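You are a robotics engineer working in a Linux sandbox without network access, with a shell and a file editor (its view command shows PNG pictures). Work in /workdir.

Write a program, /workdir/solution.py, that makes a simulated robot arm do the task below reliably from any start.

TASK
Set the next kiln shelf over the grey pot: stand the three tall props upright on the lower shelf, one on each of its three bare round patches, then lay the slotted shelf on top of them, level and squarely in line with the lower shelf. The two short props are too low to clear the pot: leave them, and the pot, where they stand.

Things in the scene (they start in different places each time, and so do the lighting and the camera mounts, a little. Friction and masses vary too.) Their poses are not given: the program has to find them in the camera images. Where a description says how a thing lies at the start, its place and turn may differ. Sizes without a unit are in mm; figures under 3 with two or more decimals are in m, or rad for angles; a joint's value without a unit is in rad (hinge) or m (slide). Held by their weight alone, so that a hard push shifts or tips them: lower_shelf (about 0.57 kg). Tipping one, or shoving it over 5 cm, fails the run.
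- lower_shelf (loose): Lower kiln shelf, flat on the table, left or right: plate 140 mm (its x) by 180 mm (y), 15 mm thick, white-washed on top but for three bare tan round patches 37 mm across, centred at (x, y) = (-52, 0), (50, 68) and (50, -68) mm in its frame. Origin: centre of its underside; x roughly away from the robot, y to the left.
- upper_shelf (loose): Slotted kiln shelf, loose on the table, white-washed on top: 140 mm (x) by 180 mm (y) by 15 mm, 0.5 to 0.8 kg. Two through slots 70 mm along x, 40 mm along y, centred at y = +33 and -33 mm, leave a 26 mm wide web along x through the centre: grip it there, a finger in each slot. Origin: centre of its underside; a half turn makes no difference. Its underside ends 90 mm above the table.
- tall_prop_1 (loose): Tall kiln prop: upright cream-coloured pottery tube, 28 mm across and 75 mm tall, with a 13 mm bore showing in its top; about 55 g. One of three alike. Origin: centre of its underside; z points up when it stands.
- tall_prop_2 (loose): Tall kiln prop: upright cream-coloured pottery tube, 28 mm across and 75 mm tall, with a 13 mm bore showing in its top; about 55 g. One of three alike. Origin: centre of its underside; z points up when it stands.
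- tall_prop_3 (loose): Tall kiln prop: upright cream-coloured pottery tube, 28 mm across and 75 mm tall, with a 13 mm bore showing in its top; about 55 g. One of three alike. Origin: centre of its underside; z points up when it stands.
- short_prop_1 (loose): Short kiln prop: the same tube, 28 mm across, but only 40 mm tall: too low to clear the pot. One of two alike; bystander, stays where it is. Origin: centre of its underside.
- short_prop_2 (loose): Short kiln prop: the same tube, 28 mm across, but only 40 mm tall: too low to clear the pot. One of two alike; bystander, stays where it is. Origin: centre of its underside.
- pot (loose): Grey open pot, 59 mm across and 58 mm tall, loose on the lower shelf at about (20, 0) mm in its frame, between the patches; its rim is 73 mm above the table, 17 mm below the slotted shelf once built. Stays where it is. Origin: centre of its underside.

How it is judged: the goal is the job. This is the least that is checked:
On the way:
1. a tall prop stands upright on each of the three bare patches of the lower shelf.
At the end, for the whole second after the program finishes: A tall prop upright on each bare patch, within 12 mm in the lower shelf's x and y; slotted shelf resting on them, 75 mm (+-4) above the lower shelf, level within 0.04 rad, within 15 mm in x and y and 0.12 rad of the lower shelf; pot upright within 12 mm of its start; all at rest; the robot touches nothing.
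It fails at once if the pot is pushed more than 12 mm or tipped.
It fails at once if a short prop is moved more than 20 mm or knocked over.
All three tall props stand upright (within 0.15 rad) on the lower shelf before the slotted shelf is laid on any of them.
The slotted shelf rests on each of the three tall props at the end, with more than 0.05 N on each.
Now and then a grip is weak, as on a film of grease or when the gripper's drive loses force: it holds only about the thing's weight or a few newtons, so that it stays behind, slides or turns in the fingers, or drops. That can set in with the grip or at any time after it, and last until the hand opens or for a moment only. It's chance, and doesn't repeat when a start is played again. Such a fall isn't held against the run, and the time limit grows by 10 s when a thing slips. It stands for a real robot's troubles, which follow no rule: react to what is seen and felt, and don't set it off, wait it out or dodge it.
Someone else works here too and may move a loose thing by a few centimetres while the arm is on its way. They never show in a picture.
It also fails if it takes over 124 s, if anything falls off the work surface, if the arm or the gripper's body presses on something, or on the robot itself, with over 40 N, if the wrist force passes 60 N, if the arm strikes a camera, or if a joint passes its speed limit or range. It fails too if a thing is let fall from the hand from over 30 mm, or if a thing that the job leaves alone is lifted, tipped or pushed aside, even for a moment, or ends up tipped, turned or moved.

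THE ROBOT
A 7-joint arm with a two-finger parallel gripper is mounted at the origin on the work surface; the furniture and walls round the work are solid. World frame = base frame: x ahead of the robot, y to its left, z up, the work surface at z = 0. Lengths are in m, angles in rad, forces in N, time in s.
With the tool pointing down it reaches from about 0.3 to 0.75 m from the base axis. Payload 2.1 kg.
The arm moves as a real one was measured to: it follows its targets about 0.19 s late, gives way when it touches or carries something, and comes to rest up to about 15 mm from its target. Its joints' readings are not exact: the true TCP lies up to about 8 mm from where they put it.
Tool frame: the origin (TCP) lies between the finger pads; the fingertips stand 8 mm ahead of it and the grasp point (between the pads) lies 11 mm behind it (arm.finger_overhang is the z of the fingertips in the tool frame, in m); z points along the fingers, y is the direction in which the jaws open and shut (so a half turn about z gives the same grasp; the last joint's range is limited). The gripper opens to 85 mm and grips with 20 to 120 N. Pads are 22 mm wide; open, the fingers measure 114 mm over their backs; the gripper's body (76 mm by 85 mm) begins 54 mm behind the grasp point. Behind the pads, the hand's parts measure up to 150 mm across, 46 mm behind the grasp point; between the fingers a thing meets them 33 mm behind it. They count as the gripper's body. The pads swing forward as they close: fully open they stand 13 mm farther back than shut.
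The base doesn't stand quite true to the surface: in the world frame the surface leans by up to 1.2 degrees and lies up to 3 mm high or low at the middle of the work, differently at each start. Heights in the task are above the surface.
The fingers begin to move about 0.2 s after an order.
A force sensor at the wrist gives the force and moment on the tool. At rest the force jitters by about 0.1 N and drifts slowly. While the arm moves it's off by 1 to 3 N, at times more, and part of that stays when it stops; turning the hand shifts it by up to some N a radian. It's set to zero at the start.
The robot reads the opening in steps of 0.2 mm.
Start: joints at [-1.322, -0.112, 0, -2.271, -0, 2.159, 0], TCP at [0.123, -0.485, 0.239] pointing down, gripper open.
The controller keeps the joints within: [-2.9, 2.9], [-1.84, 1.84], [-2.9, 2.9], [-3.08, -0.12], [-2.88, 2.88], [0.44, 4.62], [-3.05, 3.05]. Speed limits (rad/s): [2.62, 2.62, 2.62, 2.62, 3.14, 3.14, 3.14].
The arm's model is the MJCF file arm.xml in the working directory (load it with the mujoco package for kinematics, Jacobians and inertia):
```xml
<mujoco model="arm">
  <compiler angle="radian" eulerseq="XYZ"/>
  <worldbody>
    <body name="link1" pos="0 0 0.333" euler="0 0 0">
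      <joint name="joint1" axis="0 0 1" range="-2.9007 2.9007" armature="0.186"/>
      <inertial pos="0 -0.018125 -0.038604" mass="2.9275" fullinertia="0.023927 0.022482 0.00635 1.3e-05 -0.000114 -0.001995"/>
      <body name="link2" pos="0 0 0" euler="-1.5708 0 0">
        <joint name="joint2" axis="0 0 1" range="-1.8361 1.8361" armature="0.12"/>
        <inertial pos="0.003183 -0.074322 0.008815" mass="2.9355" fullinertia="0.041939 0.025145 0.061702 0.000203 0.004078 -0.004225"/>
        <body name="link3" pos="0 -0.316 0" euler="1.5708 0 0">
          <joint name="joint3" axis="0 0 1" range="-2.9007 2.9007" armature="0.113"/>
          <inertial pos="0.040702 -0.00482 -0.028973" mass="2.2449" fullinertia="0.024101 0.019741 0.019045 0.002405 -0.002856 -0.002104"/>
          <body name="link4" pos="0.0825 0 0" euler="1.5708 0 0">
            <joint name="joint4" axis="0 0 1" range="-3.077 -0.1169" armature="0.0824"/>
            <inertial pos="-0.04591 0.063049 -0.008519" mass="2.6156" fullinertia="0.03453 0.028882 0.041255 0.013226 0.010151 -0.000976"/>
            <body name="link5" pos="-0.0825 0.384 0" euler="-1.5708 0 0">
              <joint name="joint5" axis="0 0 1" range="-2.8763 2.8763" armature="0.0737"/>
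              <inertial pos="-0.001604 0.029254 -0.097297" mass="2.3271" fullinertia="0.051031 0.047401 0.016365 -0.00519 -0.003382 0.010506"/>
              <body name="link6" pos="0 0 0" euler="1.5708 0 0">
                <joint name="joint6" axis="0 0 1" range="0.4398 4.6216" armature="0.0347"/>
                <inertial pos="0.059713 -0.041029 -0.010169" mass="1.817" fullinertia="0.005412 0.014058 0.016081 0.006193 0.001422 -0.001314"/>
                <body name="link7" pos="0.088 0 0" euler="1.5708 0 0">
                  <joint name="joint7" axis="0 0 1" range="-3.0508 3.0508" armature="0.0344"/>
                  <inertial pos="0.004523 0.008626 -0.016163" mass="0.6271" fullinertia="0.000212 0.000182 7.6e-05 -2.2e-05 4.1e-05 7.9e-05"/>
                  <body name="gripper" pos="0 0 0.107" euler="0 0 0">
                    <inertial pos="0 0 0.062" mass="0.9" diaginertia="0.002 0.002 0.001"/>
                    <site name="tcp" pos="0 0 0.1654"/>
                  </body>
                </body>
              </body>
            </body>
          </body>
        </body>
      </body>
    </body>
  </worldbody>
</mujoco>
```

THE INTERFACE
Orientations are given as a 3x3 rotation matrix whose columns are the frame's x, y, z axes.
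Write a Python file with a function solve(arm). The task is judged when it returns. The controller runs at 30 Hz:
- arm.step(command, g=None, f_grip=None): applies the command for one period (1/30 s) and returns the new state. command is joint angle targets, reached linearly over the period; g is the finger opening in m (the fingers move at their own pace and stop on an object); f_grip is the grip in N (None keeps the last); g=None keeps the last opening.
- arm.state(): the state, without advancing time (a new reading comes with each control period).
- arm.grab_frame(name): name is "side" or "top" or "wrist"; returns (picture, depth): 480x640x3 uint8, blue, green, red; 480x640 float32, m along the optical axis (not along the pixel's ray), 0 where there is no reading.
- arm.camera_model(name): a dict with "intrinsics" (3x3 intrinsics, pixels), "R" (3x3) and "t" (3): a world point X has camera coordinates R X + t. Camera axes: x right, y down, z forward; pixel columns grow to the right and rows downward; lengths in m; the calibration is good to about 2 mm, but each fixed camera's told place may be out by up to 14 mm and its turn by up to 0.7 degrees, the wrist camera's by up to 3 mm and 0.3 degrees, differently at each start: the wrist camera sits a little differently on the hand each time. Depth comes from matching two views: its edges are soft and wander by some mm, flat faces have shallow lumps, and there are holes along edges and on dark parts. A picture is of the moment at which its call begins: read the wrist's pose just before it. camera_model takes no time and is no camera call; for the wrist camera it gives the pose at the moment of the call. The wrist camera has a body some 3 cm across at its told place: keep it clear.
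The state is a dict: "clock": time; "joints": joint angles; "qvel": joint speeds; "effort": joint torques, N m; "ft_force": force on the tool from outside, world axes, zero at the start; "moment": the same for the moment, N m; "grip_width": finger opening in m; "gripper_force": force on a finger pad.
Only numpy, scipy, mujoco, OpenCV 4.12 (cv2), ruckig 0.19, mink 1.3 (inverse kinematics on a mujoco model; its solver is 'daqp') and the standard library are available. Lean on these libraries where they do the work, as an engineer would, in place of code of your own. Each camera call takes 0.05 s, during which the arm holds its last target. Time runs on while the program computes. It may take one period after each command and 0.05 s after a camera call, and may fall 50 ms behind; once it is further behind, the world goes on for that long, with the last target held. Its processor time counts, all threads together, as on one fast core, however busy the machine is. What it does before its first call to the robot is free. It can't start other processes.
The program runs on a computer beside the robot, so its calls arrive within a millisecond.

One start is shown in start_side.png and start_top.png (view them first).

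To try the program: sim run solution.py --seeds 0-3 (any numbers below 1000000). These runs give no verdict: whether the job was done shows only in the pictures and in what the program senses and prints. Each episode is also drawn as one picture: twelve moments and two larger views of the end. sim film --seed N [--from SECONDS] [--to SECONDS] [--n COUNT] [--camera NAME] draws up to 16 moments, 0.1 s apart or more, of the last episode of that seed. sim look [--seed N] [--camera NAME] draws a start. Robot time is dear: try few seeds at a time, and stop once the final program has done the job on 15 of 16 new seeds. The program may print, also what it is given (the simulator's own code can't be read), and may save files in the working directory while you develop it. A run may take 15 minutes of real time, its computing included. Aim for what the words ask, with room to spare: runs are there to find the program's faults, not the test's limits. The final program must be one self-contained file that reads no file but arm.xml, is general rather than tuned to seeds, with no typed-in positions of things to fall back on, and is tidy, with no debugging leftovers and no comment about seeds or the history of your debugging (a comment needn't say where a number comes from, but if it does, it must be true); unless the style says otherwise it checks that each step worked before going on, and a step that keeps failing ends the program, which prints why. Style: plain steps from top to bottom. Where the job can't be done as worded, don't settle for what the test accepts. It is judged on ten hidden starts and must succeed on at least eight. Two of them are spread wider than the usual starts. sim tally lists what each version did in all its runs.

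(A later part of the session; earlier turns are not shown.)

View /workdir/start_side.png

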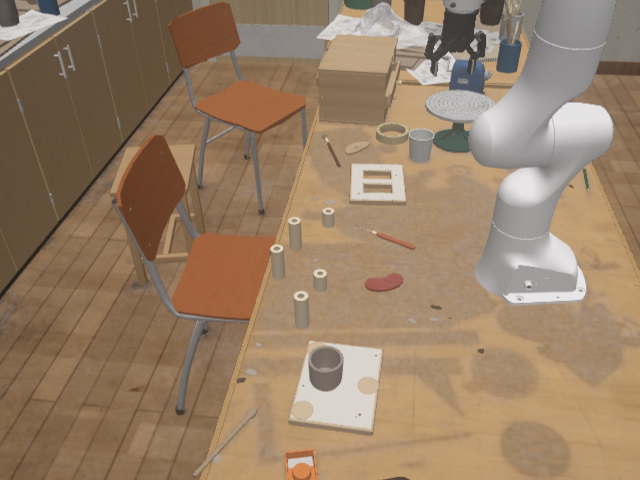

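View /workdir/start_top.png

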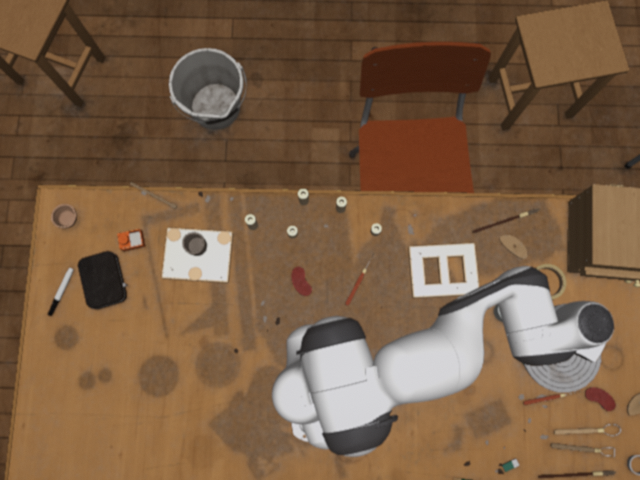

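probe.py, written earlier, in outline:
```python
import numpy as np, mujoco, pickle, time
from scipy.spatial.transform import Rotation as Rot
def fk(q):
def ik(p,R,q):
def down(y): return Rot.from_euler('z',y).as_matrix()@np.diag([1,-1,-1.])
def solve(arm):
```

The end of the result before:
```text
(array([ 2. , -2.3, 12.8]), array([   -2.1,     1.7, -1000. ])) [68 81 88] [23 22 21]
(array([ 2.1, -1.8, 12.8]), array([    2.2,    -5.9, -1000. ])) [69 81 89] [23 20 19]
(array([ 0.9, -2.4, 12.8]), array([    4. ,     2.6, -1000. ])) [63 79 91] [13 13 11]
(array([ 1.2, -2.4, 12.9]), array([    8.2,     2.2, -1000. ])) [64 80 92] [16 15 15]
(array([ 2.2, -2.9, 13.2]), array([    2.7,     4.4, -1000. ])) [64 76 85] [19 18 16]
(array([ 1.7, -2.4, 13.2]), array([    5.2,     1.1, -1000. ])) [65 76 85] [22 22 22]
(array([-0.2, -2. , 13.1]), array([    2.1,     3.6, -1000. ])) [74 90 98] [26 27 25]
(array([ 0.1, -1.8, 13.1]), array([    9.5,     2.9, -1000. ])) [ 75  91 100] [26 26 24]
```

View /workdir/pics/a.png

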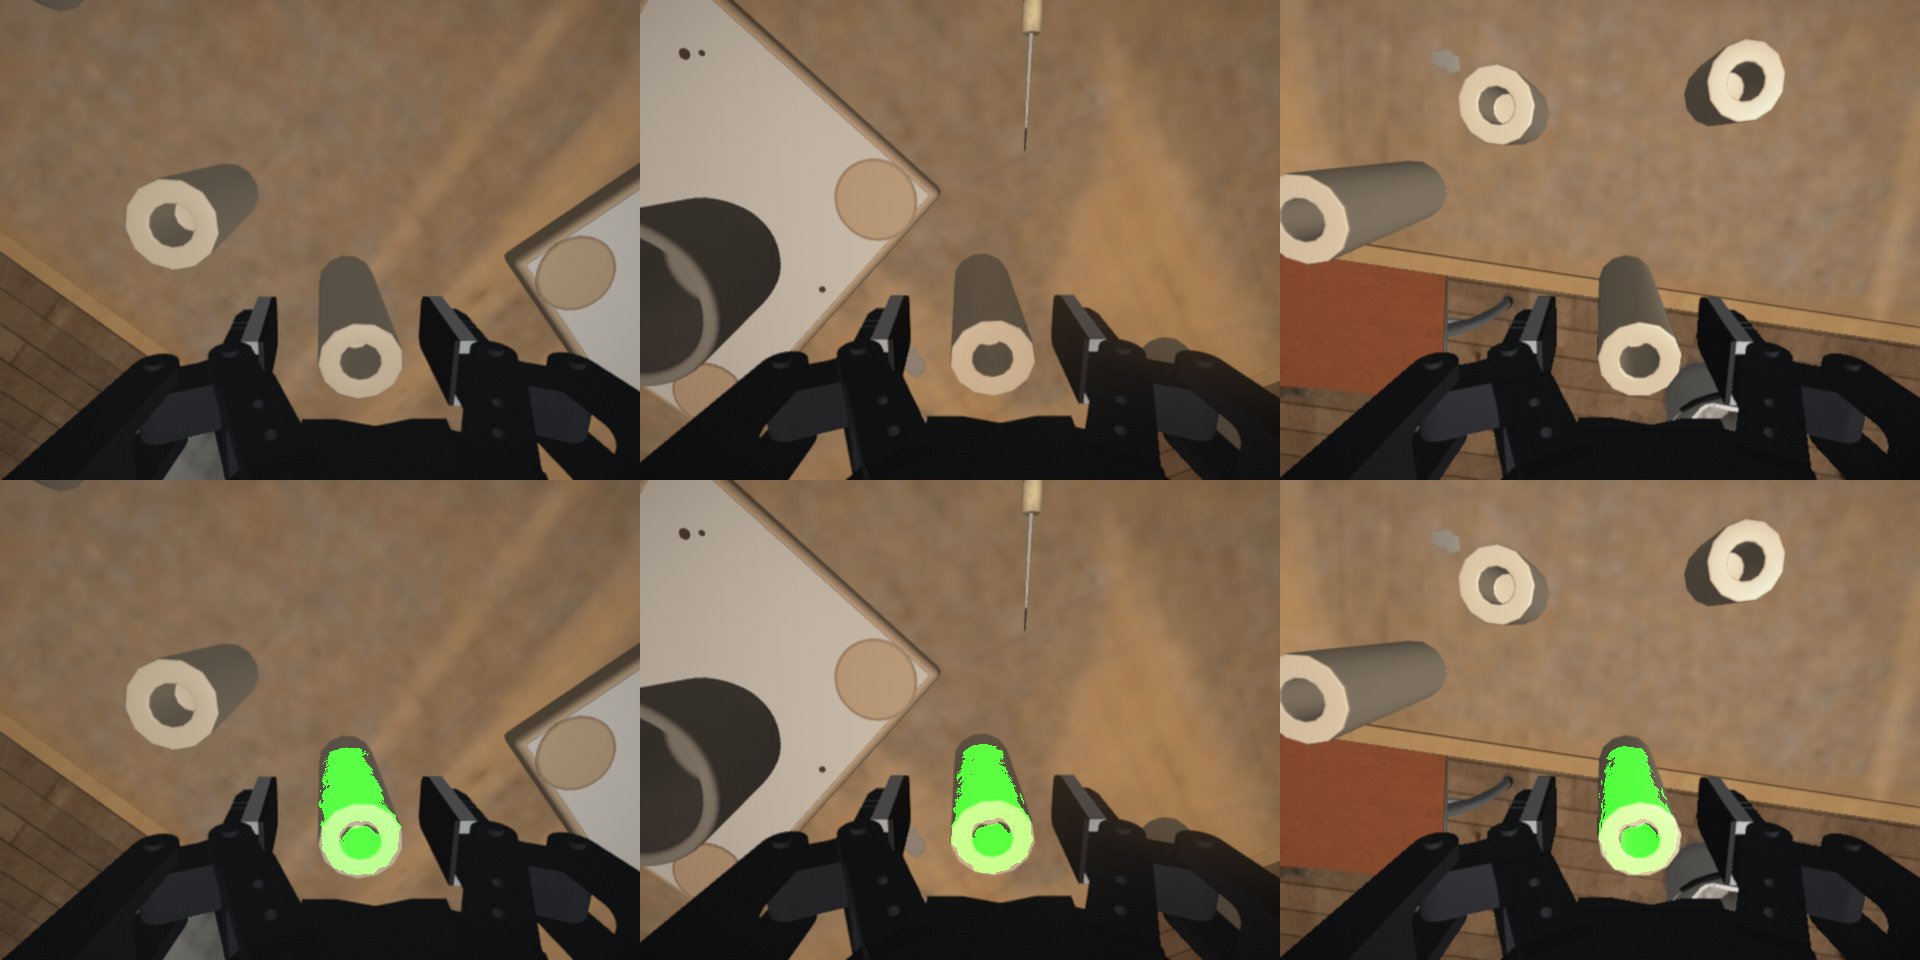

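```bash
cd /workdir; rm d/r*.pk; time sim run dev.py --seeds 1-2
```

```text
seed 1: ran (68.66 s, 0.07 s of it while the program computed)
  peaks (forces smoothed over 0.04 s; joint_speed as a share of its limit): {'wrist_N': 9.75, 'joint_speed': 0.51}
  printed:
     10.7 #6 inhand (array([ 0.9, -2.4, 12.8]), array([    4. ,     2.6, -1000. ])) w 55.9
     12.6 #7 inhand (array([ 0.5, -0. , 12.7]), array([    0.5,     1.9, -1000. ])) w 25.7
     15.1 #8 inhand (array([ 0.5,  0.2, 12.7]), array([    1.1,     3.7, -1000. ])) w 25.7
     15.1 #8 lower_outline (array([ 3. ,  5.8, -1.9]), 8, array([ 2.3, -3.7]))
     16.3 #9 inhand (array([ 0.4,  0.2, 12.7]), array([    1.6,    -3.3, -1000. ])) w 25.7
     16.3 #9 lower_outline (array([1.3, 3.1, 0.1]), 11, array([-1.1, -3.3]))
     17.8 contact, left [1.3 0.2 9.8] {'speed': 0.015, 'stop_force': 2.5}
     20.9 #10 lower_outline (array([-0.2, -1.4,  0.8]), -2, array([-2.3, -0.3]))
     20.9 miss [135.2   1.8 121. ]
     25.0 #13 inhand (array([ 1.4, -2.6, 12.8]), array([    2.9,     7.3, -1000. ])) w 55.9
     26.9 #14 inhand (array([ 0.3,  0.1, 12.5]), array([    2.4,     5.4, -1000. ])) w 25.7
     29.7 #15 inhand (array([ 0.3,  0.4, 12.5]), array([    2. ,    -2.3, -1000. ])) w 25.7
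     29.7 #15 lower_outline (array([ 0.5,  0.8, -1.1]), 4, array([ 1.7, -2.2]))
     30.9 #16 inhand (array([ 0.3, -0. , 12.5]), array([    4.7,     3.2, -1000. ])) w 25.7
     30.9 #16 lower_outline (array([2.4, 2.8, 0.3]), 1, array([-3.2, -2. ]))
     32.4 contact, left [ 0.8 -0.7  9.7] {'speed': 0.015, 'stop_force': 2.5}
     35.1 #17 lower_outline (array([-0.5, -0.9,  1.1]), -4, array([-2.6,  2.1]))
     35.1 miss [123.6   1.8   2.2]
     39.7 #20 inhand (array([ 1.5, -1.9, 12.8]), array([  10.7,    4. , -999.9])) w 55.9
     41.6 #21 inhand (array([ 0.3, -0. , 12.6]), array([   9. ,    5.2, -999.9])) w 25.7
     44.5 #22 inhand (array([ 0.4,  0.5, 12.6]), array([    5.3,    -1.4, -1000. ])) w 25.7
     44.5 #22 lower_outline (array([1.1, 0.8, 1.4]), 2, array([-3.9, -0.1]))
     45.8 #23 inhand (array([ 0.4,  0.1, 12.6]), array([    3.1,     5.5, -1000. ])) w 25.7
     45.8 #23 lower_outline (array([ 1.8,  3.5, -0.5]), 5, array([-1.1, -3.7]))
     47.2 contact, left [ 1.1 -0.5  9.7] {'speed': 0.015, 'stop_force': 2.5}
     50.6 #24 lower_outline (array([-0.8, -0.7, -1.4]), -1, array([2.6, 0.3]))
     50.6 miss [3.9 1.8 2.1]
     53.1 #25 slotted_outline (array([-5. ,  6. ,  2.8]), 10, array([ -1.8, -10.7]))
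     54.7 #26 slotted_outline (array([-4.5,  3. , -0.1]), 6, array([ 5.2, -3.8]))
     55.4 #27 slotted_outline (array([ 0.3, -0. ,  0. ]), 1, array([ 0. , -0.2]))
     58.4 #28 slotted_outline (array([ 0. ,  0.8, 11.9]), 2, array([2.6, 0.8]))
     62.5 #29 slotted_outline (array([1. , 0.7, 4.4]), 4, array([20.4, 19.2]))
     64.6 contact, left [ 2.1 -0.5 19.7] {'speed': 0.015, 'stop_force': np.float64(9.116116306656693)}
     67.2 #30 slotted_outline (array([-1.1, -5.6,  0.2]), -10, array([0.9, 1.5]))
    Done: the slotted shelf lies level on the three tall props.
    tag 8938 cam [-0.3 -1.4 -0.4] end  67.2
seed 2: ran (84.39 s, 0.06 s of it while the program computed)
  peaks (forces smoothed over 0.04 s; joint_speed as a share of its limit): {'wrist_N': 11.31, 'joint_speed': 0.51}; upsets: ['tall_prop_1 was moved 19 mm at 7.0 s']
  printed:
     10.1 #6 inhand (array([ 2.2, -2.9, 13.2]), array([    2.7,     4.4, -1000. ])) w 55.9
     12.1 #7 inhand (array([-0.5, -0. , 12.9]), array([    7.1,     1.9, -1000. ])) w 25.7
     14.8 #8 inhand (array([-0.4, -0. , 12.9]), array([    7.4,     6.6, -1000. ])) w 25.7
     14.8 #8 lower_outline (array([-6.4,  5.5,  1.5]), 9, array([ 1.2, -7.2]))
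     16.1 #9 inhand (array([-0.5, -0. , 12.9]), array([    7.6,     2.4, -1000. ])) w 25.7
     16.1 #9 lower_outline (array([-2.6,  1.2, -0.2]), 3, array([ 3.1, -2.5]))
     17.5 contact, left [-0.   0.4  9.4] {'speed': 0.015, 'stop_force': 2.5}
     20.5 #10 lower_outline (array([ 2.6, -1. , -0.2]), 3, array([-0.7,  0.6]))
     20.5 miss [  2.8 133.7 120.1]
     24.9 #13 inhand (array([ 2.1, -3. , 13.1]), array([    3.8,     7.2, -1000. ])) w 55.9
     26.9 #14 inhand (array([-0.4, -0. , 12.9]), array([    4.5,     3.7, -1000. ])) w 25.7
     29.9 #15 inhand (array([-0.5,  0.2, 12.9]), array([   8.9,    7.1, -999.9])) w 25.7
     29.9 #15 lower_outline (array([-1.7,  1.1,  1.6]), -2, array([ 0.8, -4.4]))
     31.2 #16 inhand (array([-0.5,  0.1, 12.8]), array([  10.5,    1.3, -999.9])) w 25.7
     31.2 #16 lower_outline (array([-2.8,  2.2, -0.6]), 6, array([ 3.7, -3.2]))
     32.6 contact, left [0.4 0.4 9.5] {'speed': 0.015, 'stop_force': 2.5}
     35.4 #17 lower_outline (array([ 1.5, -1.3, -1.6]), 0, array([-1.6,  4.7]))
     35.4 miss [  2.6 121.8   2.1]
     40.2 #20 inhand (array([ 1.7, -2.9, 13.1]), array([    5.5,     5.8, -1000. ])) w 55.9
     42.1 #21 inhand (array([-0.3, -0.1, 12.8]), array([   9.6,    6. , -999.9])) w 25.7
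     45.3 #22 inhand (array([-0.3, -0.1, 13. ]), array([    2.7,     6.7, -1000. ])) w 26.4
     45.3 #22 lower_outline (array([-0.9,  0.6, -0.4]), 1, array([4.1, 0.5]))
     46.5 #23 inhand (array([-0.3, -0.3, 13. ]), array([    6.7,     4.1, -1000. ])) w 26.4
     46.5 #23 lower_outline (array([-2.1,  2.5, -0.1]), 1, array([ 3. , -2.5]))
     48.4 contact, left [0.9 0.8 5.3] {'speed': 0.015, 'stop_force': 2.5}
     51.8 #24 lower_outline (array([ 1. , -0.7,  0.4]), -1, array([-4.7, -0.4]))
     51.8 miss [2.4 2.3 2.1]
     54.5 #25 slotted_outline (array([ 3.2,  3.8, -3. ]), 5, array([ 3.7, -5.7]))
     56.1 #26 slotted_outline (array([ 3.3,  3.9, -0.6]), 7, array([-5.2, -5. ]))
     59.0 #27 slotted_outline (array([ 1.8,  5.9, -0.1]), -3, array([-1. , -1.1]))
     59.6 contact, left [ 0.2 -0.3 12.7] {'speed': 0.03, 'stop_force': np.float64(3.0553757375826804)}
    59.6 s, lay_shelf: the slotted shelf did not come up with the hand
     69.5 #31 slotted_outline (array([ 3.3,  4. , -2.9]), 9, array([ 2.2, -4. ]))
     71.0 #32 slotted_outline (array([ 3.2,  3.5, -0.6]), 4, array([-4.8, -5.2]))
     74.0 #33 slotted_outline (array([ 0.6, -0.8, 12.9]), 1, array([-0.2, -2.5]))
     78.4 #34 slotted_outline (array([ 0.5, -0.5,  4.3]), 0, array([-18.4,  -1.1]))
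     80.3 contact, left [ 0.8  1.6 21.5] {'speed': 0.015, 'stop_force': np.float64(7.588126939631177)}
     83.0 #35 slotted_outline (array([ 5.6, -1.3,  1.2]), -5, array([-3.5, -4.8]))
    Done: the slotted shelf lies level on the three tall props.
    tag 1307 cam [-1.1  0.8 -0.9] end  83.0
seed 1 drawn, picture: /workdir/pics/film_16_1.png
seed 2 drawn, picture: /workdir/pics/film_16_2.png
2 run

real	1m30.839s
user	0m0.033s
sys	0m0.007s
```

View /workdir/pics/film_16_2.png

```bash
cd /workdir; cat > lg.py <<'E'
import pickle,sys,numpy as np
from probe import fk
np.set_printoptions(precision=1,suppress=True,linewidth=170)
L=pickle.load(open(f'd/L{sys.argv[1]}.pk','rb'))
for g,s,o in L[::int(sys.argv[4])]:
    if float(sys.argv[2])<s['clock']<float(sys.argv[3]):
        p=fk(s['joints'])[0];print('%.2f'%s['clock'],p*1e3,(p-fk(g)[0])*1e3,s['ft_force'],'w %.1f f %.1f'%(s['grip_width']*1e3,s['gripper_force']),o)
E
cat > fr.py <<'E'
import pickle,sys,numpy as np,cv2
I=[pickle.load(open(f'd/r{sys.argv[1]}_{k}.pk','rb'))[1][0] for k in sys.argv[2:]]
while len(I)%3:I.append(I[0]*0)
cv2.imwrite('pics/a.png',np.vstack([np.hstack(I[i:i+3]) for i in range(0,len(I),3)]))
E
python3 lg.py 1307 42 49.2 3; echo; python3 lg.py 1307 55.8 60 3; echo; python3 lg.py 1307 71.5 81.5 4;python3 fr.py 1307 23 26 27 33 34 35
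```

View /workdir/pics/a.png

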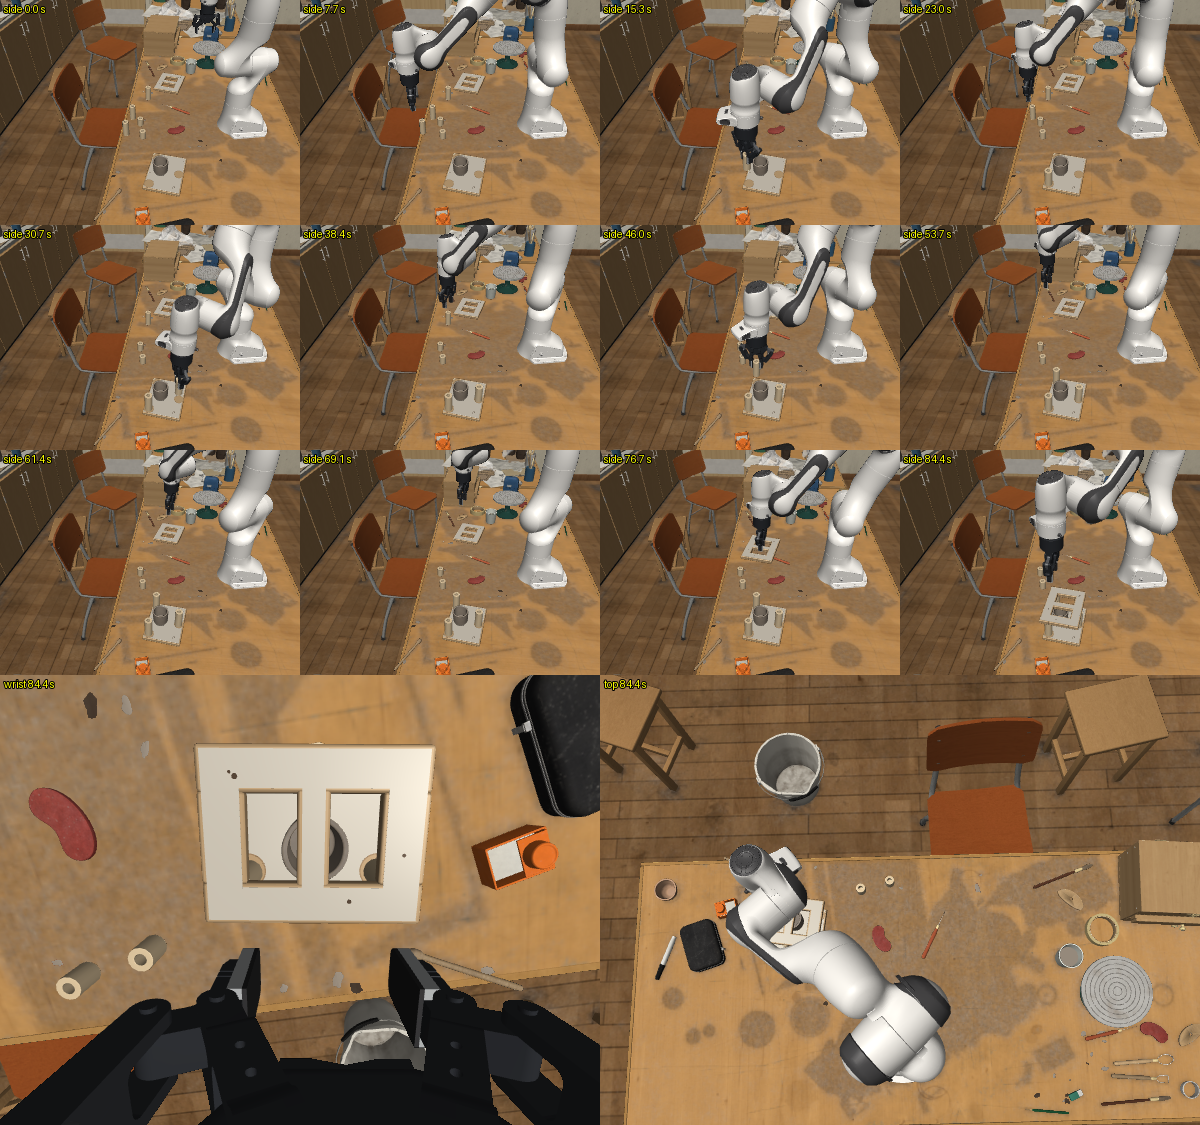

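```text
42.08 [ 419.2 -187.5   59.2] [ 0.5  0.1 -0.5] [-0.1  0.6 -0.5] w 25.7 f 39.3 0.0
42.23 [ 419.3 -187.5   59.4] [ 0.6  0.1 -0.3] [-0.1  0.7 -0.5] w 25.7 f 39.3 0.0
42.33 [ 419.  -187.4   59.6] [ 0.2  0.2 -0.4] [-0.1  0.9 -0.9] w 25.7 f 39.3 0.0
42.43 [ 418.6 -187.2   63.9] [-0.1  0.4 -0.5] [ 0.   0.6 -2. ] w 25.7 f 39.3 0.0
42.53 [ 418.6 -187.3   77.1] [-0.   0.3 -0.6] [ 0.3  1.1 -1.8] w 25.7 f 39.3 0.0
42.63 [ 419.1 -187.6   99. ] [ 0.5  0.  -0.6] [ 0.1 -0.8 -2.3] w 25.7 f 39.3 0.0
42.73 [ 419.3 -187.8  124.4] [ 0.8 -0.3 -0.5] [-1.   1.3 -0.7] w 25.7 f 39.3 0.0
42.83 [ 418.9 -187.7  147. ] [ 0.5 -0.2 -0.5] [0.2 0.8 0.7] w 25.7 f 39.3 0.0
42.93 [ 418.3 -187.4  161.5] [-0.1  0.1 -0.4] [0.5 0.1 0.7] w 25.7 f 39.3 0.0
43.03 [ 417.7 -187.2  166.9] [-0.6  0.4 -0.1] [-0.1  0.4  0.1] w 25.7 f 39.3 0.0
43.13 [ 417.7 -187.1  167.6] [-0.7  0.4  0.2] [ 0.2  0.6 -0.4] w 25.7 f 39.3 0.0
43.23 [ 417.7 -187.1  167.6] [-0.7  0.4  0.2] [ 0.4  0.6 -0.6] w 25.7 f 39.3 0.0
43.33 [ 417.7 -187.1  167.6] [-0.7  0.4  0.2] [-0.   0.7 -0.7] w 25.7 f 39.3 0.0
43.43 [ 417.7 -187.2  167.6] [-0.7  0.3  0.2] [ 0.1  0.4 -0.8] w 25.7 f 39.3 0.0
43.53 [ 418.3 -185.7  167.6] [-0.8 -0.4  0.1] [-0.5 -0.6 -0. ] w 25.7 f 39.3 0.0
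43.63 [ 421.7 -176.7  167.6] [-0.6 -1.  -0. ] [ 0.3 -0.8 -0.1] w 25.7 f 39.3 0.0
43.73 [ 427.7 -157.8  167.8] [-0.2 -1.2 -0.2] [-0.4 -0.4 -0.8] w 25.7 f 39.3 0.0
43.83 [ 434.9 -128.6  168.2] [ 0.3 -1.  -0.2] [ 1.2 -0.2 -1.5] w 25.7 f 39.3 0.0
43.93 [441.6 -89.7 169. ] [ 1.  -0.5 -0.1] [ 3.  -0.9 -1.3] w 25.7 f 39.3 0.0
44.03 [444.7 -46.  169.9] [ 1.5 -0.2  0.1] [ 1.7  0.2 -0.3] w 25.7 f 39.3 0.0
44.13 [443.1  -2.3 170.6] [ 1.4 -0.2  0.1] [ 1.6  0.6 -0.6] w 25.7 f 39.3 0.0
44.23 [436.8  40.3 171.2] [ 1.  -0.3  0. ] [-0.5  0.8 -1.5] w 25.7 f 39.3 0.0
44.33 [426.5  82.  171.9] [ 0.6 -0.4  0. ] [-0.5  2.5 -0.6] w 25.7 f 39.3 0.0
44.43 [412.3 122.4 172.8] [ 0.4 -0.1  0.1] [-0.3  3.  -0.1] w 25.7 f 39.3 0.0
44.53 [394.8 160.4 173.6] [0.2 0.1 0.3] [-2.3  1.9 -0. ] w 25.7 f 39.3 0.0
44.63 [376.2 192.2 174.3] [0.  0.1 0.4] [-2.4  1.9 -1.3] w 25.7 f 39.3 0.0
44.73 [359.9 214.9 174.7] [-0.5 -0.2  0.2] [-1.8  3.4 -0. ] w 25.7 f 39.3 0.0
44.83 [347.9 229.3 174.8] [-1.1 -0.5  0.1] [-2.4  1.6 -0.8] w 25.7 f 39.3 0.0
44.93 [341.5 236.5 175. ] [-1.6 -0.6  0.1] [-2.5  1.  -1. ] w 25.7 f 39.3 0.0
45.03 [339.9 238.5 175.2] [-1.7 -0.3  0.2] [-1.8  0.9 -0.9] w 25.7 f 39.3 0.0
45.13 [339.8 238.6 175.1] [-1.8 -0.2  0.2] [-0.9  1.2 -0.6] w 26.4 f 14.3 0.0
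45.23 [339.8 238.6 175.1] [-1.8 -0.2  0.2] [-1.3  0.7 -0.3] w 26.4 f 10.7 0.0
45.38 [339.9 238.7 175.1] [-1.6 -0.1  0.2] [-1.3  0.8 -0.3] w 26.4 f 10.7 0.0
45.48 [340.3 239.  174.8] [-1.3  0.1  0.1] [-1.3  1.  -0.1] w 26.4 f 10.7 0.0
45.58 [341.2 239.3 170.4] [-0.5  0.4  0. ] [-1.7  0.5  0.5] w 26.4 f 10.7 0.0
45.68 [341.9 239.5 158.7] [0.1 0.4 0.2] [-1.1 -0.1  0.3] w 26.4 f 10.7 0.0
45.78 [342.3 239.6 143.9] [0.2 0.3 0.2] [-2.5  0.5 -0.5] w 26.4 f 10.7 0.0
45.88 [342.5 239.7 128.8] [0.2 0.1 0.1] [-1.8  0.2 -0.5] w 26.4 f 10.7 0.0
45.98 [342.7 239.8 113.9] [0.2 0.  0.2] [-1.   0.5 -0.1] w 26.4 f 10.7 0.0
46.08 [343.  239.9  99.4] [ 0.3 -0.   0.4] [-1.6  1.2 -0.7] w 26.4 f 10.7 0.0
46.18 [343.2 240.   88.8] [ 0.3 -0.1  0.7] [-0.6  1.1 -1.2] w 26.4 f 10.7 0.0
46.28 [343.2 240.   85.2] [ 0.2 -0.1  0.4] [-1.2  0.8 -1.3] w 26.4 f 10.7 0.0
46.38 [343.1 240.   84.9] [ 0.1 -0.2  0.2] [-1.1  0.9 -0.4] w 26.4 f 10.7 0.0
46.48 [343.1 240.   84.9] [ 0.1 -0.2  0.2] [-1.2  1.  -0.7] w 26.4 f 10.7 0.0
46.63 [343.1 240.   84.9] [ 0.1 -0.2  0.2] [-1.2  0.7 -0.7] w 26.4 f 10.7 0.0
46.73 [343.  240.1  84.5] [ 0.1 -0.2  0.2] [-1.1  0.8  0.1] w 26.4 f 10.7 0.0
46.83 [342.4 241.2  81. ] [0.1 0.1 0.2] [-1.8  0.7 -0.2] w 26.4 f 10.7 0.0
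46.93 [341.3 242.5  76.1] [-0.1  0.2  0.2] [-0.5  0.5 -1.4] w 26.4 f 10.7 0.0
47.03 [340.9 242.9  74.2] [-0.2  0.2 -0. ] [-1.1  0.9 -0.7] w 26.4 f 10.7 0.0
47.13 [341.  242.7  74.2] [-0.1  0.  -0.1] [-1.3  0.9 -0.8] w 26.4 f 10.7 0.0
47.23 [341.1 242.7  74.2] [-0.  -0.  -0.1] [-1.   1.1 -0.4] w 26.4 f 10.7 0.0
47.33 [341.  242.7  74.2] [-0.  -0.  -0.1] [-1.1  0.9 -0.5] w 26.4 f 10.7 0.0
47.43 [341.1 242.7  73.6] [-0.  -0.   0.1] [-1.2  0.8 -0.2] w 26.4 f 10.7 0.0
47.53 [341.2 242.8  72.2] [0.  0.1 0.2] [-1.2  0.7 -0.5] w 26.4 f 10.7 0.0
47.63 [341.2 242.8  70.6] [0.1 0.1 0.1] [-1.2  0.7 -0.5] w 26.4 f 10.7 0.0
47.73 [341.2 242.8  69. ] [0.  0.1 0. ] [-1.2  1.  -0.5] w 26.4 f 10.7 0.0
47.83 [341.3 242.9  67.8] [0.1 0.2 0.3] [-1.6  0.7  1.2] w 26.4 f 10.7 0.0
47.93 [341.5 243.1  67.1] [0.3 0.3 1.1] [-1.8  1.4  1.2] w 26.4 f 10.7 0.0
48.03 [341.6 243.1  66.2] [0.4 0.4 1.7] [-1.4  0.8  1.2] w 26.5 f 10.7 0.0
48.13 [341.6 243.2  64.7] [0.4 0.4 1.7] [-1.4  0.7  1.2] w 26.5 f 10.7 0.0
48.23 [342.2 243.6  64.6] [0.9 0.8 2.1] [-2.4  0.2  4.9] w 25.9 f 39.5 0.0
48.33 [342.2 243.6  64.6] [0.9 0.8 2.1] [-1.8  0.3  4.7] w 25.9 f 39.5 0.0
48.43 [342.2 243.6  64.6] [0.9 0.8 2.1] [-2.   0.4  4.7] w 25.9 f 39.5 0.056
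48.53 [342.2 243.6  64.6] [0.9 0.8 2.1] [-2.   0.2  5.1] w 25.9 f 39.5 0.056
48.63 [341.9 243.3  63.9] [0.6 0.5 1.4] [-1.3  1.6  0. ] w 34.3 f 0.0 0.056
48.73 [340.8 242.5  61.8] [-0.5 -0.3 -0.7] [-1.5  1.2 -0.1] w 49.1 f 0.0 0.056
48.83 [340.2 242.   60.7] [-1.  -0.8 -1.8] [-1.3  0.8 -0.4] w 55.9 f 0.0 0.056
48.93 [340.3 242.   60.7] [-1.  -0.7 -1.7] [-1.2  1.3 -0.3] w 55.9 f 0.0 0.056
49.03 [340.4 242.1  61. ] [-0.9 -0.6 -1.5] [-1.4  1.1  0.3] w 55.9 f 0.0 0.056
49.13 [340.8 242.4  61.8] [-0.4 -0.3 -1. ] [-1.3  1.3 -0.6] w 55.9 f 0.0 0.056

55.83 [ 306.2 -346.    46.6] [-0.1  0.1  0.6] [ 0.2  1.  -0. ] w 55.9 f 0.0 0.056
55.93 [ 306.1 -345.9   46.3] [-0.2  0.2  0.3] [-0.2  0.8  0.4] w 55.9 f 0.0 0.056
56.03 [ 306.1 -345.9   46.3] [-0.2  0.2  0.3] [-0.2  0.7  0.4] w 55.9 f 0.0 0.056
56.18 [ 306.  -345.9   46.3] [-0.2  0.2  0.3] [0.2 0.7 0.4] w 55.9 f 0.0 0.056
56.28 [ 306.1 -345.9   46.3] [-0.2  0.2  0.3] [-0.1  0.8  0.1] w 55.9 f 0.0 0.056
56.38 [ 306.3 -345.7   46.2] [-0.3  0.   0.4] [0.4 0.8 0.4] w 55.9 f 0.0 0.056
56.48 [ 306.7 -345.4   45.2] [-0.5 -0.4  0.4] [ 0.2  1.  -0. ] w 55.9 f 0.0 0.056
56.58 [ 307.  -345.    43.2] [-0.7 -0.6  0.2] [-0.8  0.8  0.6] w 55.9 f 0.0 0.056
56.68 [ 307.5 -344.3   40.4] [-0.6 -0.4 -0. ] [-0.2  0.7  0. ] w 55.9 f 0.0 0.056
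56.78 [ 308.1 -343.5   36.9] [-0.4 -0.1 -0.1] [0.1 0.3 0. ] w 55.9 f 0.0 0.056
56.88 [ 308.6 -343.    32.7] [-0.2  0.1  0. ] [ 0.5  1.4 -0.5] w 55.9 f 0.0 0.056
56.98 [ 309.  -342.9   27.8] [-0.  -0.1  0.2] [0.3 0.6 0.5] w 55.9 f 0.0 0.056
57.08 [ 309.2 -342.9   22. ] [-0.  -0.4  0.3] [0.2 0.8 1. ] w 55.9 f 0.0 0.056
57.18 [ 309.2 -342.9   15.2] [-0.2 -0.5  0.3] [-0.3  0.1 -0.5] w 55.9 f 0.0 0.056
57.28 [ 309.1 -342.8    8.4] [-0.3 -0.5  0.3] [ 0.  -0.  -0.7] w 55.9 f 0.0 0.056
57.38 [ 309.  -342.7    5.6] [-0.4 -0.4  0.1] [ 0.1  0.7 -0.1] w 55.9 f 0.0 0.056
57.48 [ 308.9 -342.6    5.4] [-0.5 -0.3  0. ] [ 0.   0.9 -0.1] w 55.9 f 0.0 0.056
57.58 [ 308.9 -342.6    5.4] [-0.4 -0.3  0. ] [ 0.2  1.  -0.1] w 55.9 f 0.0 0.056
57.68 [ 308.9 -342.6    5.4] [-0.5 -0.3  0. ] [0.1 0.9 0.4] w 55.9 f 0.0 0.0
57.78 [ 308.9 -342.6    5.4] [-0.4 -0.3  0. ] [-0.   0.9 -0. ] w 55.9 f 0.0 0.0
57.88 [ 308.9 -342.6    5.4] [-0.4 -0.3  0. ] [-0.   0.9  0.2] w 47.7 f 0.0 0.0
57.98 [ 309.  -342.6    5.4] [-0.4 -0.3  0. ] [-0.   0.7  0.2] w 32.8 f 0.0 0.0
58.08 [ 309.4 -342.7    6.1] [ 0.1 -0.4  0.7] [ 1.2  0.1 -4.6] w 23.4 f 90.6 0.0
58.18 [ 309.4 -342.6    5.9] [ 0.  -0.3  0.5] [-1.1  1.9  1.8] w 23.4 f 91.5 0.0
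58.28 [ 309.4 -342.6    5.9] [ 0.  -0.3  0.5] [-0.   0.5 -2.3] w 24.5 f 56.8 0.0
58.38 [ 309.4 -342.6    5.9] [ 0.  -0.3  0.2] [ 0.5  0.6 -2.5] w 25.0 f 37.1 0.0
58.48 [ 309.1 -342.3    6.5] [-0.2  0.  -2.2] [-0.1  0.  -3.3] w 25.0 f 36.1 0.0
58.58 [ 308.8 -342.     8.1] [-0.5  0.4 -4.7] [ 0.2  0.5 -3.3] w 25.0 f 34.0 0.0
58.68 [ 308.9 -342.    11.4] [-0.5  0.3 -5.4] [-0.2  0.6 -2.9] w 24.9 f 29.0 0.0
58.78 [ 309.1 -342.2   16. ] [-0.3  0.2 -4. ] [-0.9  1.5 -1.9] w 24.5 f 26.5 0.0
58.88 [ 309.6 -343.1   19.3] [ 0.2 -0.8 -1.1] [-1.   0.8 -0.2] w 15.3 f 0.0 0.0
58.98 [ 310.8 -344.2   22.6] [ 1.5 -1.8  2.2] [0.2 1.  0.2] w 0.5 f 0.0 0.0
59.13 [ 310.5 -343.7   22.9] [ 1.2 -1.4  2.5] [-0.2  1.  -0. ] w 0.0 f 0.0 0.0
59.23 [ 309.8 -343.    21.7] [ 0.4 -0.6  1.4] [0.  0.6 0.5] w 0.0 f 0.0 0.0
59.33 [ 308.9 -341.9   19. ] [-0.5  0.4  0.5] [-0.6  0.5  0.5] w 0.0 f 0.0 0.0
59.43 [ 309.3 -342.3   18. ] [-0.1 -0.   0.5] [-0.2  0.4  0.3] w 0.0 f 0.0 0.0
59.53 [ 309.6 -342.6   18.1] [ 0.2 -0.2  0.6] [-0.1  0.8  0.1] w 0.0 f 0.0 0.0
59.63 [ 309.6 -342.6   18.1] [ 0.2 -0.2  0.6] [-0.1  0.7  0. ] w 0.0 f 0.0 0.056
59.73 [ 309.6 -342.6   18.1] [ 0.2 -0.2  0.6] [-0.   0.7  0. ] w 0.0 f 0.0 0.056
59.83 [ 309.7 -342.7   18.2] [ 0.3 -0.4  0.7] [-0.9 -0.1  2.7] w 8.4 f 1.3 0.056
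59.93 [ 309.7 -342.8   18.3] [ 0.4 -0.4  0.7] [-0.2  0.6  0.4] w 23.4 f 0.0 0.056

71.55 [ 308.  -340.8   43.2] [-1.1 -0.7  0.1] [0.1 0.7 0.2] w 55.9 f 0.0 0.056
71.68 [ 308.9 -339.6   39.3] [-0.8 -0.2 -0.1] [-0.2  1.   0.5] w 55.9 f 0.0 0.056
71.82 [ 309.9 -339.    34.4] [-0.3 -0.1  0. ] [0.1 1.1 0.5] w 55.9 f 0.0 0.056
71.95 [ 310.4 -339.    28. ] [-0.  -0.4  0.3] [0.1 1.4 0.5] w 55.9 f 0.0 0.056
72.08 [ 310.4 -339.    19.9] [-0.3 -0.6  0.2] [ 0.3  0.3 -0. ] w 55.9 f 0.0 0.056
72.22 [ 310.2 -338.8   10.4] [-0.5 -0.6  0.2] [ 0.1 -0.1 -0.1] w 55.9 f 0.0 0.056
72.35 [ 310.2 -338.7    5.6] [-0.6 -0.6  0.1] [0.1 0.6 0.1] w 55.9 f 0.0 0.056
72.48 [ 310.2 -338.6    5.5] [-0.5 -0.4  0.1] [-0.1  1.1  0.4] w 55.9 f 0.0 0.056
72.62 [ 310.3 -338.5    5.5] [-0.5 -0.4  0.1] [-0.4  1.2  0.3] w 55.9 f 0.0 0.0
72.75 [ 310.3 -338.5    5.5] [-0.5 -0.4  0.1] [-0.1  1.1  0.2] w 55.9 f 0.0 0.0
72.88 [ 310.3 -338.5    5.5] [-0.5 -0.4  0.1] [-0.2  1.   0.1] w 42.8 f 0.0 0.0
73.02 [ 310.8 -338.5    6. ] [-0.  -0.3  0.5] [ 0.4  0.7 -5.8] w 23.7 f 79.8 0.0
73.15 [ 310.8 -338.4    6. ] [ 0.1 -0.3  0.6] [-1.3  1.7  2.1] w 23.4 f 91.5 0.0
73.28 [ 310.9 -338.5    6. ] [ 0.1 -0.3  0.6] [-1.2  1.8  1.9] w 23.4 f 91.5 0.0
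73.42 [ 310.5 -338.     6.1] [-0.3  0.1 -1.5] [ 0.4  0.8 -4.1] w 23.4 f 90.7 0.0
73.55 [ 309.3 -336.8    6.5] [-1.5  1.4 -6.3] [ 0.4  0.7 -5.4] w 23.4 f 90.6 0.0
73.68 [ 308.6 -335.9    9.6] [-2.2  2.2 -8.6] [-0.5  1.1 -6.5] w 23.4 f 90.5 0.0
73.82 [ 309.5 -336.9   14.2] [-1.3  1.3 -6.3] [-0.1  0.7 -6. ] w 23.4 f 90.5 0.0
73.95 [ 310.6 -338.2   18. ] [-0.1  0.  -2.5] [ 0.1  0.9 -5.6] w 23.4 f 90.5 0.0
74.13 [ 310.4 -337.9   19.2] [-0.4  0.3 -1.3] [ 0.3  0.7 -5.9] w 23.4 f 90.5 0.0
74.27 [ 309.7 -337.1   19.3] [-1.1  1.1 -2.1] [-0.   1.4 -6.8] w 23.4 f 90.5 0.0
74.40 [ 309.6 -337.    29.6] [-1.2  1.2 -3.3] [ 0.8  1.4 -8.8] w 23.4 f 90.4 0.0
74.53 [ 310.3 -337.7   57. ] [-0.5  0.5 -3.5] [-0.3  0.5 -7.5] w 23.4 f 90.4 0.0
74.67 [ 310.6 -338.    92. ] [-0.1  0.2 -2.2] [-0.5  1.8 -4.6] w 23.4 f 90.5 0.0
74.80 [ 310.4 -337.6  119.6] [-0.4  0.6 -0.5] [ 0.8  1.5 -4.4] w 23.4 f 90.6 0.0
74.93 [ 309.8 -336.9  129.8] [-1.   1.3  0.4] [-0.   1.5 -4.7] w 23.4 f 90.5 0.0
75.07 [ 309.5 -336.7  130. ] [-1.2  1.5 -0. ] [ 0.1  0.8 -6. ] w 23.4 f 90.5 0.0
75.20 [ 309.3 -336.4  129.2] [-1.5  1.8 -0.8] [ 0.2  0.9 -6.1] w 23.4 f 90.5 0.0
75.33 [ 309.4 -336.3  129.1] [-1.4  1.8 -0.9] [-0.2  0.4 -5.7] w 23.4 f 90.5 0.0
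75.47 [ 311.6 -332.6  129.3] [-0.4  1.  -0.7] [-0.3 -0.5 -6.6] w 23.4 f 90.5 0.0
75.60 [ 317.3 -314.4  129.7] [ 0.5 -0.3 -0.3] [-1.1 -0.  -5. ] w 23.4 f 90.5 0.0
75.73 [ 325.3 -279.2  130.2] [ 1.  -0.4  0. ] [ 0.  -0.1 -6.3] w 23.4 f 90.5 0.0
75.87 [ 332.  -236.7  130.7] [1.1 0.6 0.3] [ 0.7  1.8 -5.8] w 23.4 f 90.5 0.0
76.00 [ 335.7 -196.4  131.1] [0.4 1.3 0.5] [ 0.8  1.5 -5.8] w 23.4 f 90.5 0.0
76.13 [ 337.2 -159.7  131.4] [-0.7  0.7  0.7] [-0.   2.1 -5.8] w 23.4 f 90.5 0.0
76.27 [ 338.4 -125.2  131.7] [-0.9 -0.1  0.9] [ 1.   1.5 -6.6] w 23.4 f 90.5 0.0
76.40 [339.4 -91.6 131.9] [-0.5 -0.1  0.9] [ 1.2  1.7 -5.2] w 23.4 f 90.5 0.0
76.53 [339.5 -58.9 131.8] [-0.5  0.2  0.7] [-0.5  1.6 -5.1] w 23.4 f 90.5 0.0
76.67 [339.3 -27.5 131.9] [-0.6  0.1  0.6] [ 0.   1.2 -4.4] w 23.4 f 90.5 0.0
76.80 [339.1   3.1 132. ] [-0.6 -0.4  0.5] [-0.2  0.6 -6.4] w 23.4 f 90.5 0.0
76.93 [338.4  34.  132. ] [-1.  -0.7  0.3] [-1.   1.4 -5.7] w 23.4 f 90.5 0.0
77.07 [338.   65.8 132. ] [-0.9 -0.6  0.2] [ 0.6  1.1 -5. ] w 23.4 f 90.5 0.0
77.20 [337.7  98.8 132.2] [-0.4 -0.6  0.2] [ 0.5  1.4 -5.6] w 23.4 f 90.5 0.0
77.33 [336.4 133.1 132.3] [-0.1 -0.7  0.2] [-0.2  1.9 -5.3] w 23.4 f 90.5 0.0
77.47 [333.8 169.3 132.3] [ 0.  -0.8  0.1] [ 0.6  0.9 -6.2] w 23.4 f 90.5 0.0
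77.60 [329.6 207.8 132.4] [ 0.2 -0.8 -0. ] [ 0.8  0.9 -7.5] w 23.4 f 90.5 0.0
77.73 [323.5 248.7 132.5] [ 0.7 -0.5 -0.1] [ 0.7  0.9 -5.2] w 23.4 f 90.5 0.0
77.87 [315.8 284.8 132.3] [ 0.6  0.2 -0.4] [ 0.3  3.2 -7. ] w 23.4 f 90.5 0.0
78.00 [309.2 306.3 132. ] [-0.8  1.1 -0.8] [-0.2  3.  -6.6] w 23.4 f 90.5 0.0
78.13 [306.7 312.1 131.8] [-1.7  1.5 -1.1] [-0.3  1.8 -6.1] w 23.4 f 90.5 0.0
78.27 [307.2 311.7 131.7] [-1.2  1.  -1.1] [ 0.1  1.3 -5.8] w 23.4 f 90.5 0.0
78.45 [307.8 311.1 131.7] [-0.6  0.4 -1.1] [-0.2  1.1 -5.9] w 23.4 f 90.5 0.0
78.58 [307.8 311.  131.6] [-0.7  0.4 -1. ] [ 0.1  0.8 -5.2] w 23.4 f 90.5 0.0
78.72 [307.9 310.9 126.2] [-0.5  0.1  0.2] [-0.1  1.  -5. ] w 23.4 f 90.5 0.0
78.85 [308.2 311.3 116.6] [-0.1  0.3  0.9] [ 0.1  1.6 -6.2] w 23.4 f 90.5 0.0
78.98 [307.9 311.1 111.5] [-0.4  0.  -0. ] [-0.2  1.1 -5.8] w 23.4 f 90.5 0.0
79.12 [307.8 311.  111.1] [-0.5 -0.1 -0.4] [-0.4  0.7 -5.4] w 23.4 f 90.5 0.0
79.25 [307.8 311.  111.1] [-0.5 -0.1 -0.4] [ 0.1  1.2 -5.6] w 23.4 f 90.5 0.0
79.38 [308.1 311.3 110.8] [-0.3  0.2 -0. ] [ 0.2  0.8 -5.5] w 23.4 f 90.5 0.0
79.52 [308.4 311.7 109.2] [0.  0.6 0.4] [ 0.   1.2 -5.8] w 23.4 f 90.5 0.0
79.65 [308.3 311.6 107. ] [-0.1  0.5  0.2] [-0.2  1.1 -6.3] w 23.4 f 90.5 0.0
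79.78 [308.7 312.  105.5] [0.3 0.9 0.7] [-0.   0.2 -3.8] w 23.4 f 90.7 0.0
79.92 [309.1 312.4 105.4] [0.7 1.3 2.6] [-0.6  0.1 -2.2] w 23.4 f 91.0 0.0
80.05 [309.3 312.6 105.2] [0.8 1.5 4.4] [-1.1 -0.2  0.3] w 23.4 f 91.3 0.0
80.18 [309.6 312.7 105. ] [1.1 1.6 5.3] [-1.9 -0.8  4.6] w 23.4 f 91.8 0.0
80.32 [309.6 312.7 105. ] [1.1 1.6 5.3] [-1.7 -0.2  2.7] w 23.4 f 91.5 0.0
80.45 [309.6 312.7 105. ] [1.1 1.6 5.2] [-1.5 -0.   3.5] w 23.4 f 91.6 0.056
80.58 [309.4 312.4 104. ] [0.9 1.3 4.2] [0.4 0.9 0.4] w 31.8 f 0.0 0.056
80.72 [309.  311.9 100.8] [0.5 0.8 1. ] [-0.4  1.  -0.2] w 51.6 f 0.0 0.056
80.85 [308.6 311.5  99.3] [ 0.1  0.3 -0.4] [-0.2  0.8  0.4] w 55.9 f 0.0 0.056
80.98 [308.7 311.5  99.5] [ 0.2  0.4 -0.3] [-0.1  0.8  0.1] w 55.9 f 0.0 0.056
81.12 [309.2 312.  101.3] [0.7 0.9 0.5] [ 0.6  0.7 -0.9] w 55.9 f 0.0 0.056
81.25 [309.6 312.1 112.7] [1.3 1.  1. ] [0.3 0.4 0.3] w 55.9 f 0.0 0.056
81.38 [309.4 311.3 132.1] [1.5 0.2 0.5] [-0.2  1.6  0.8] w 55.9 f 0.0 0.056
```

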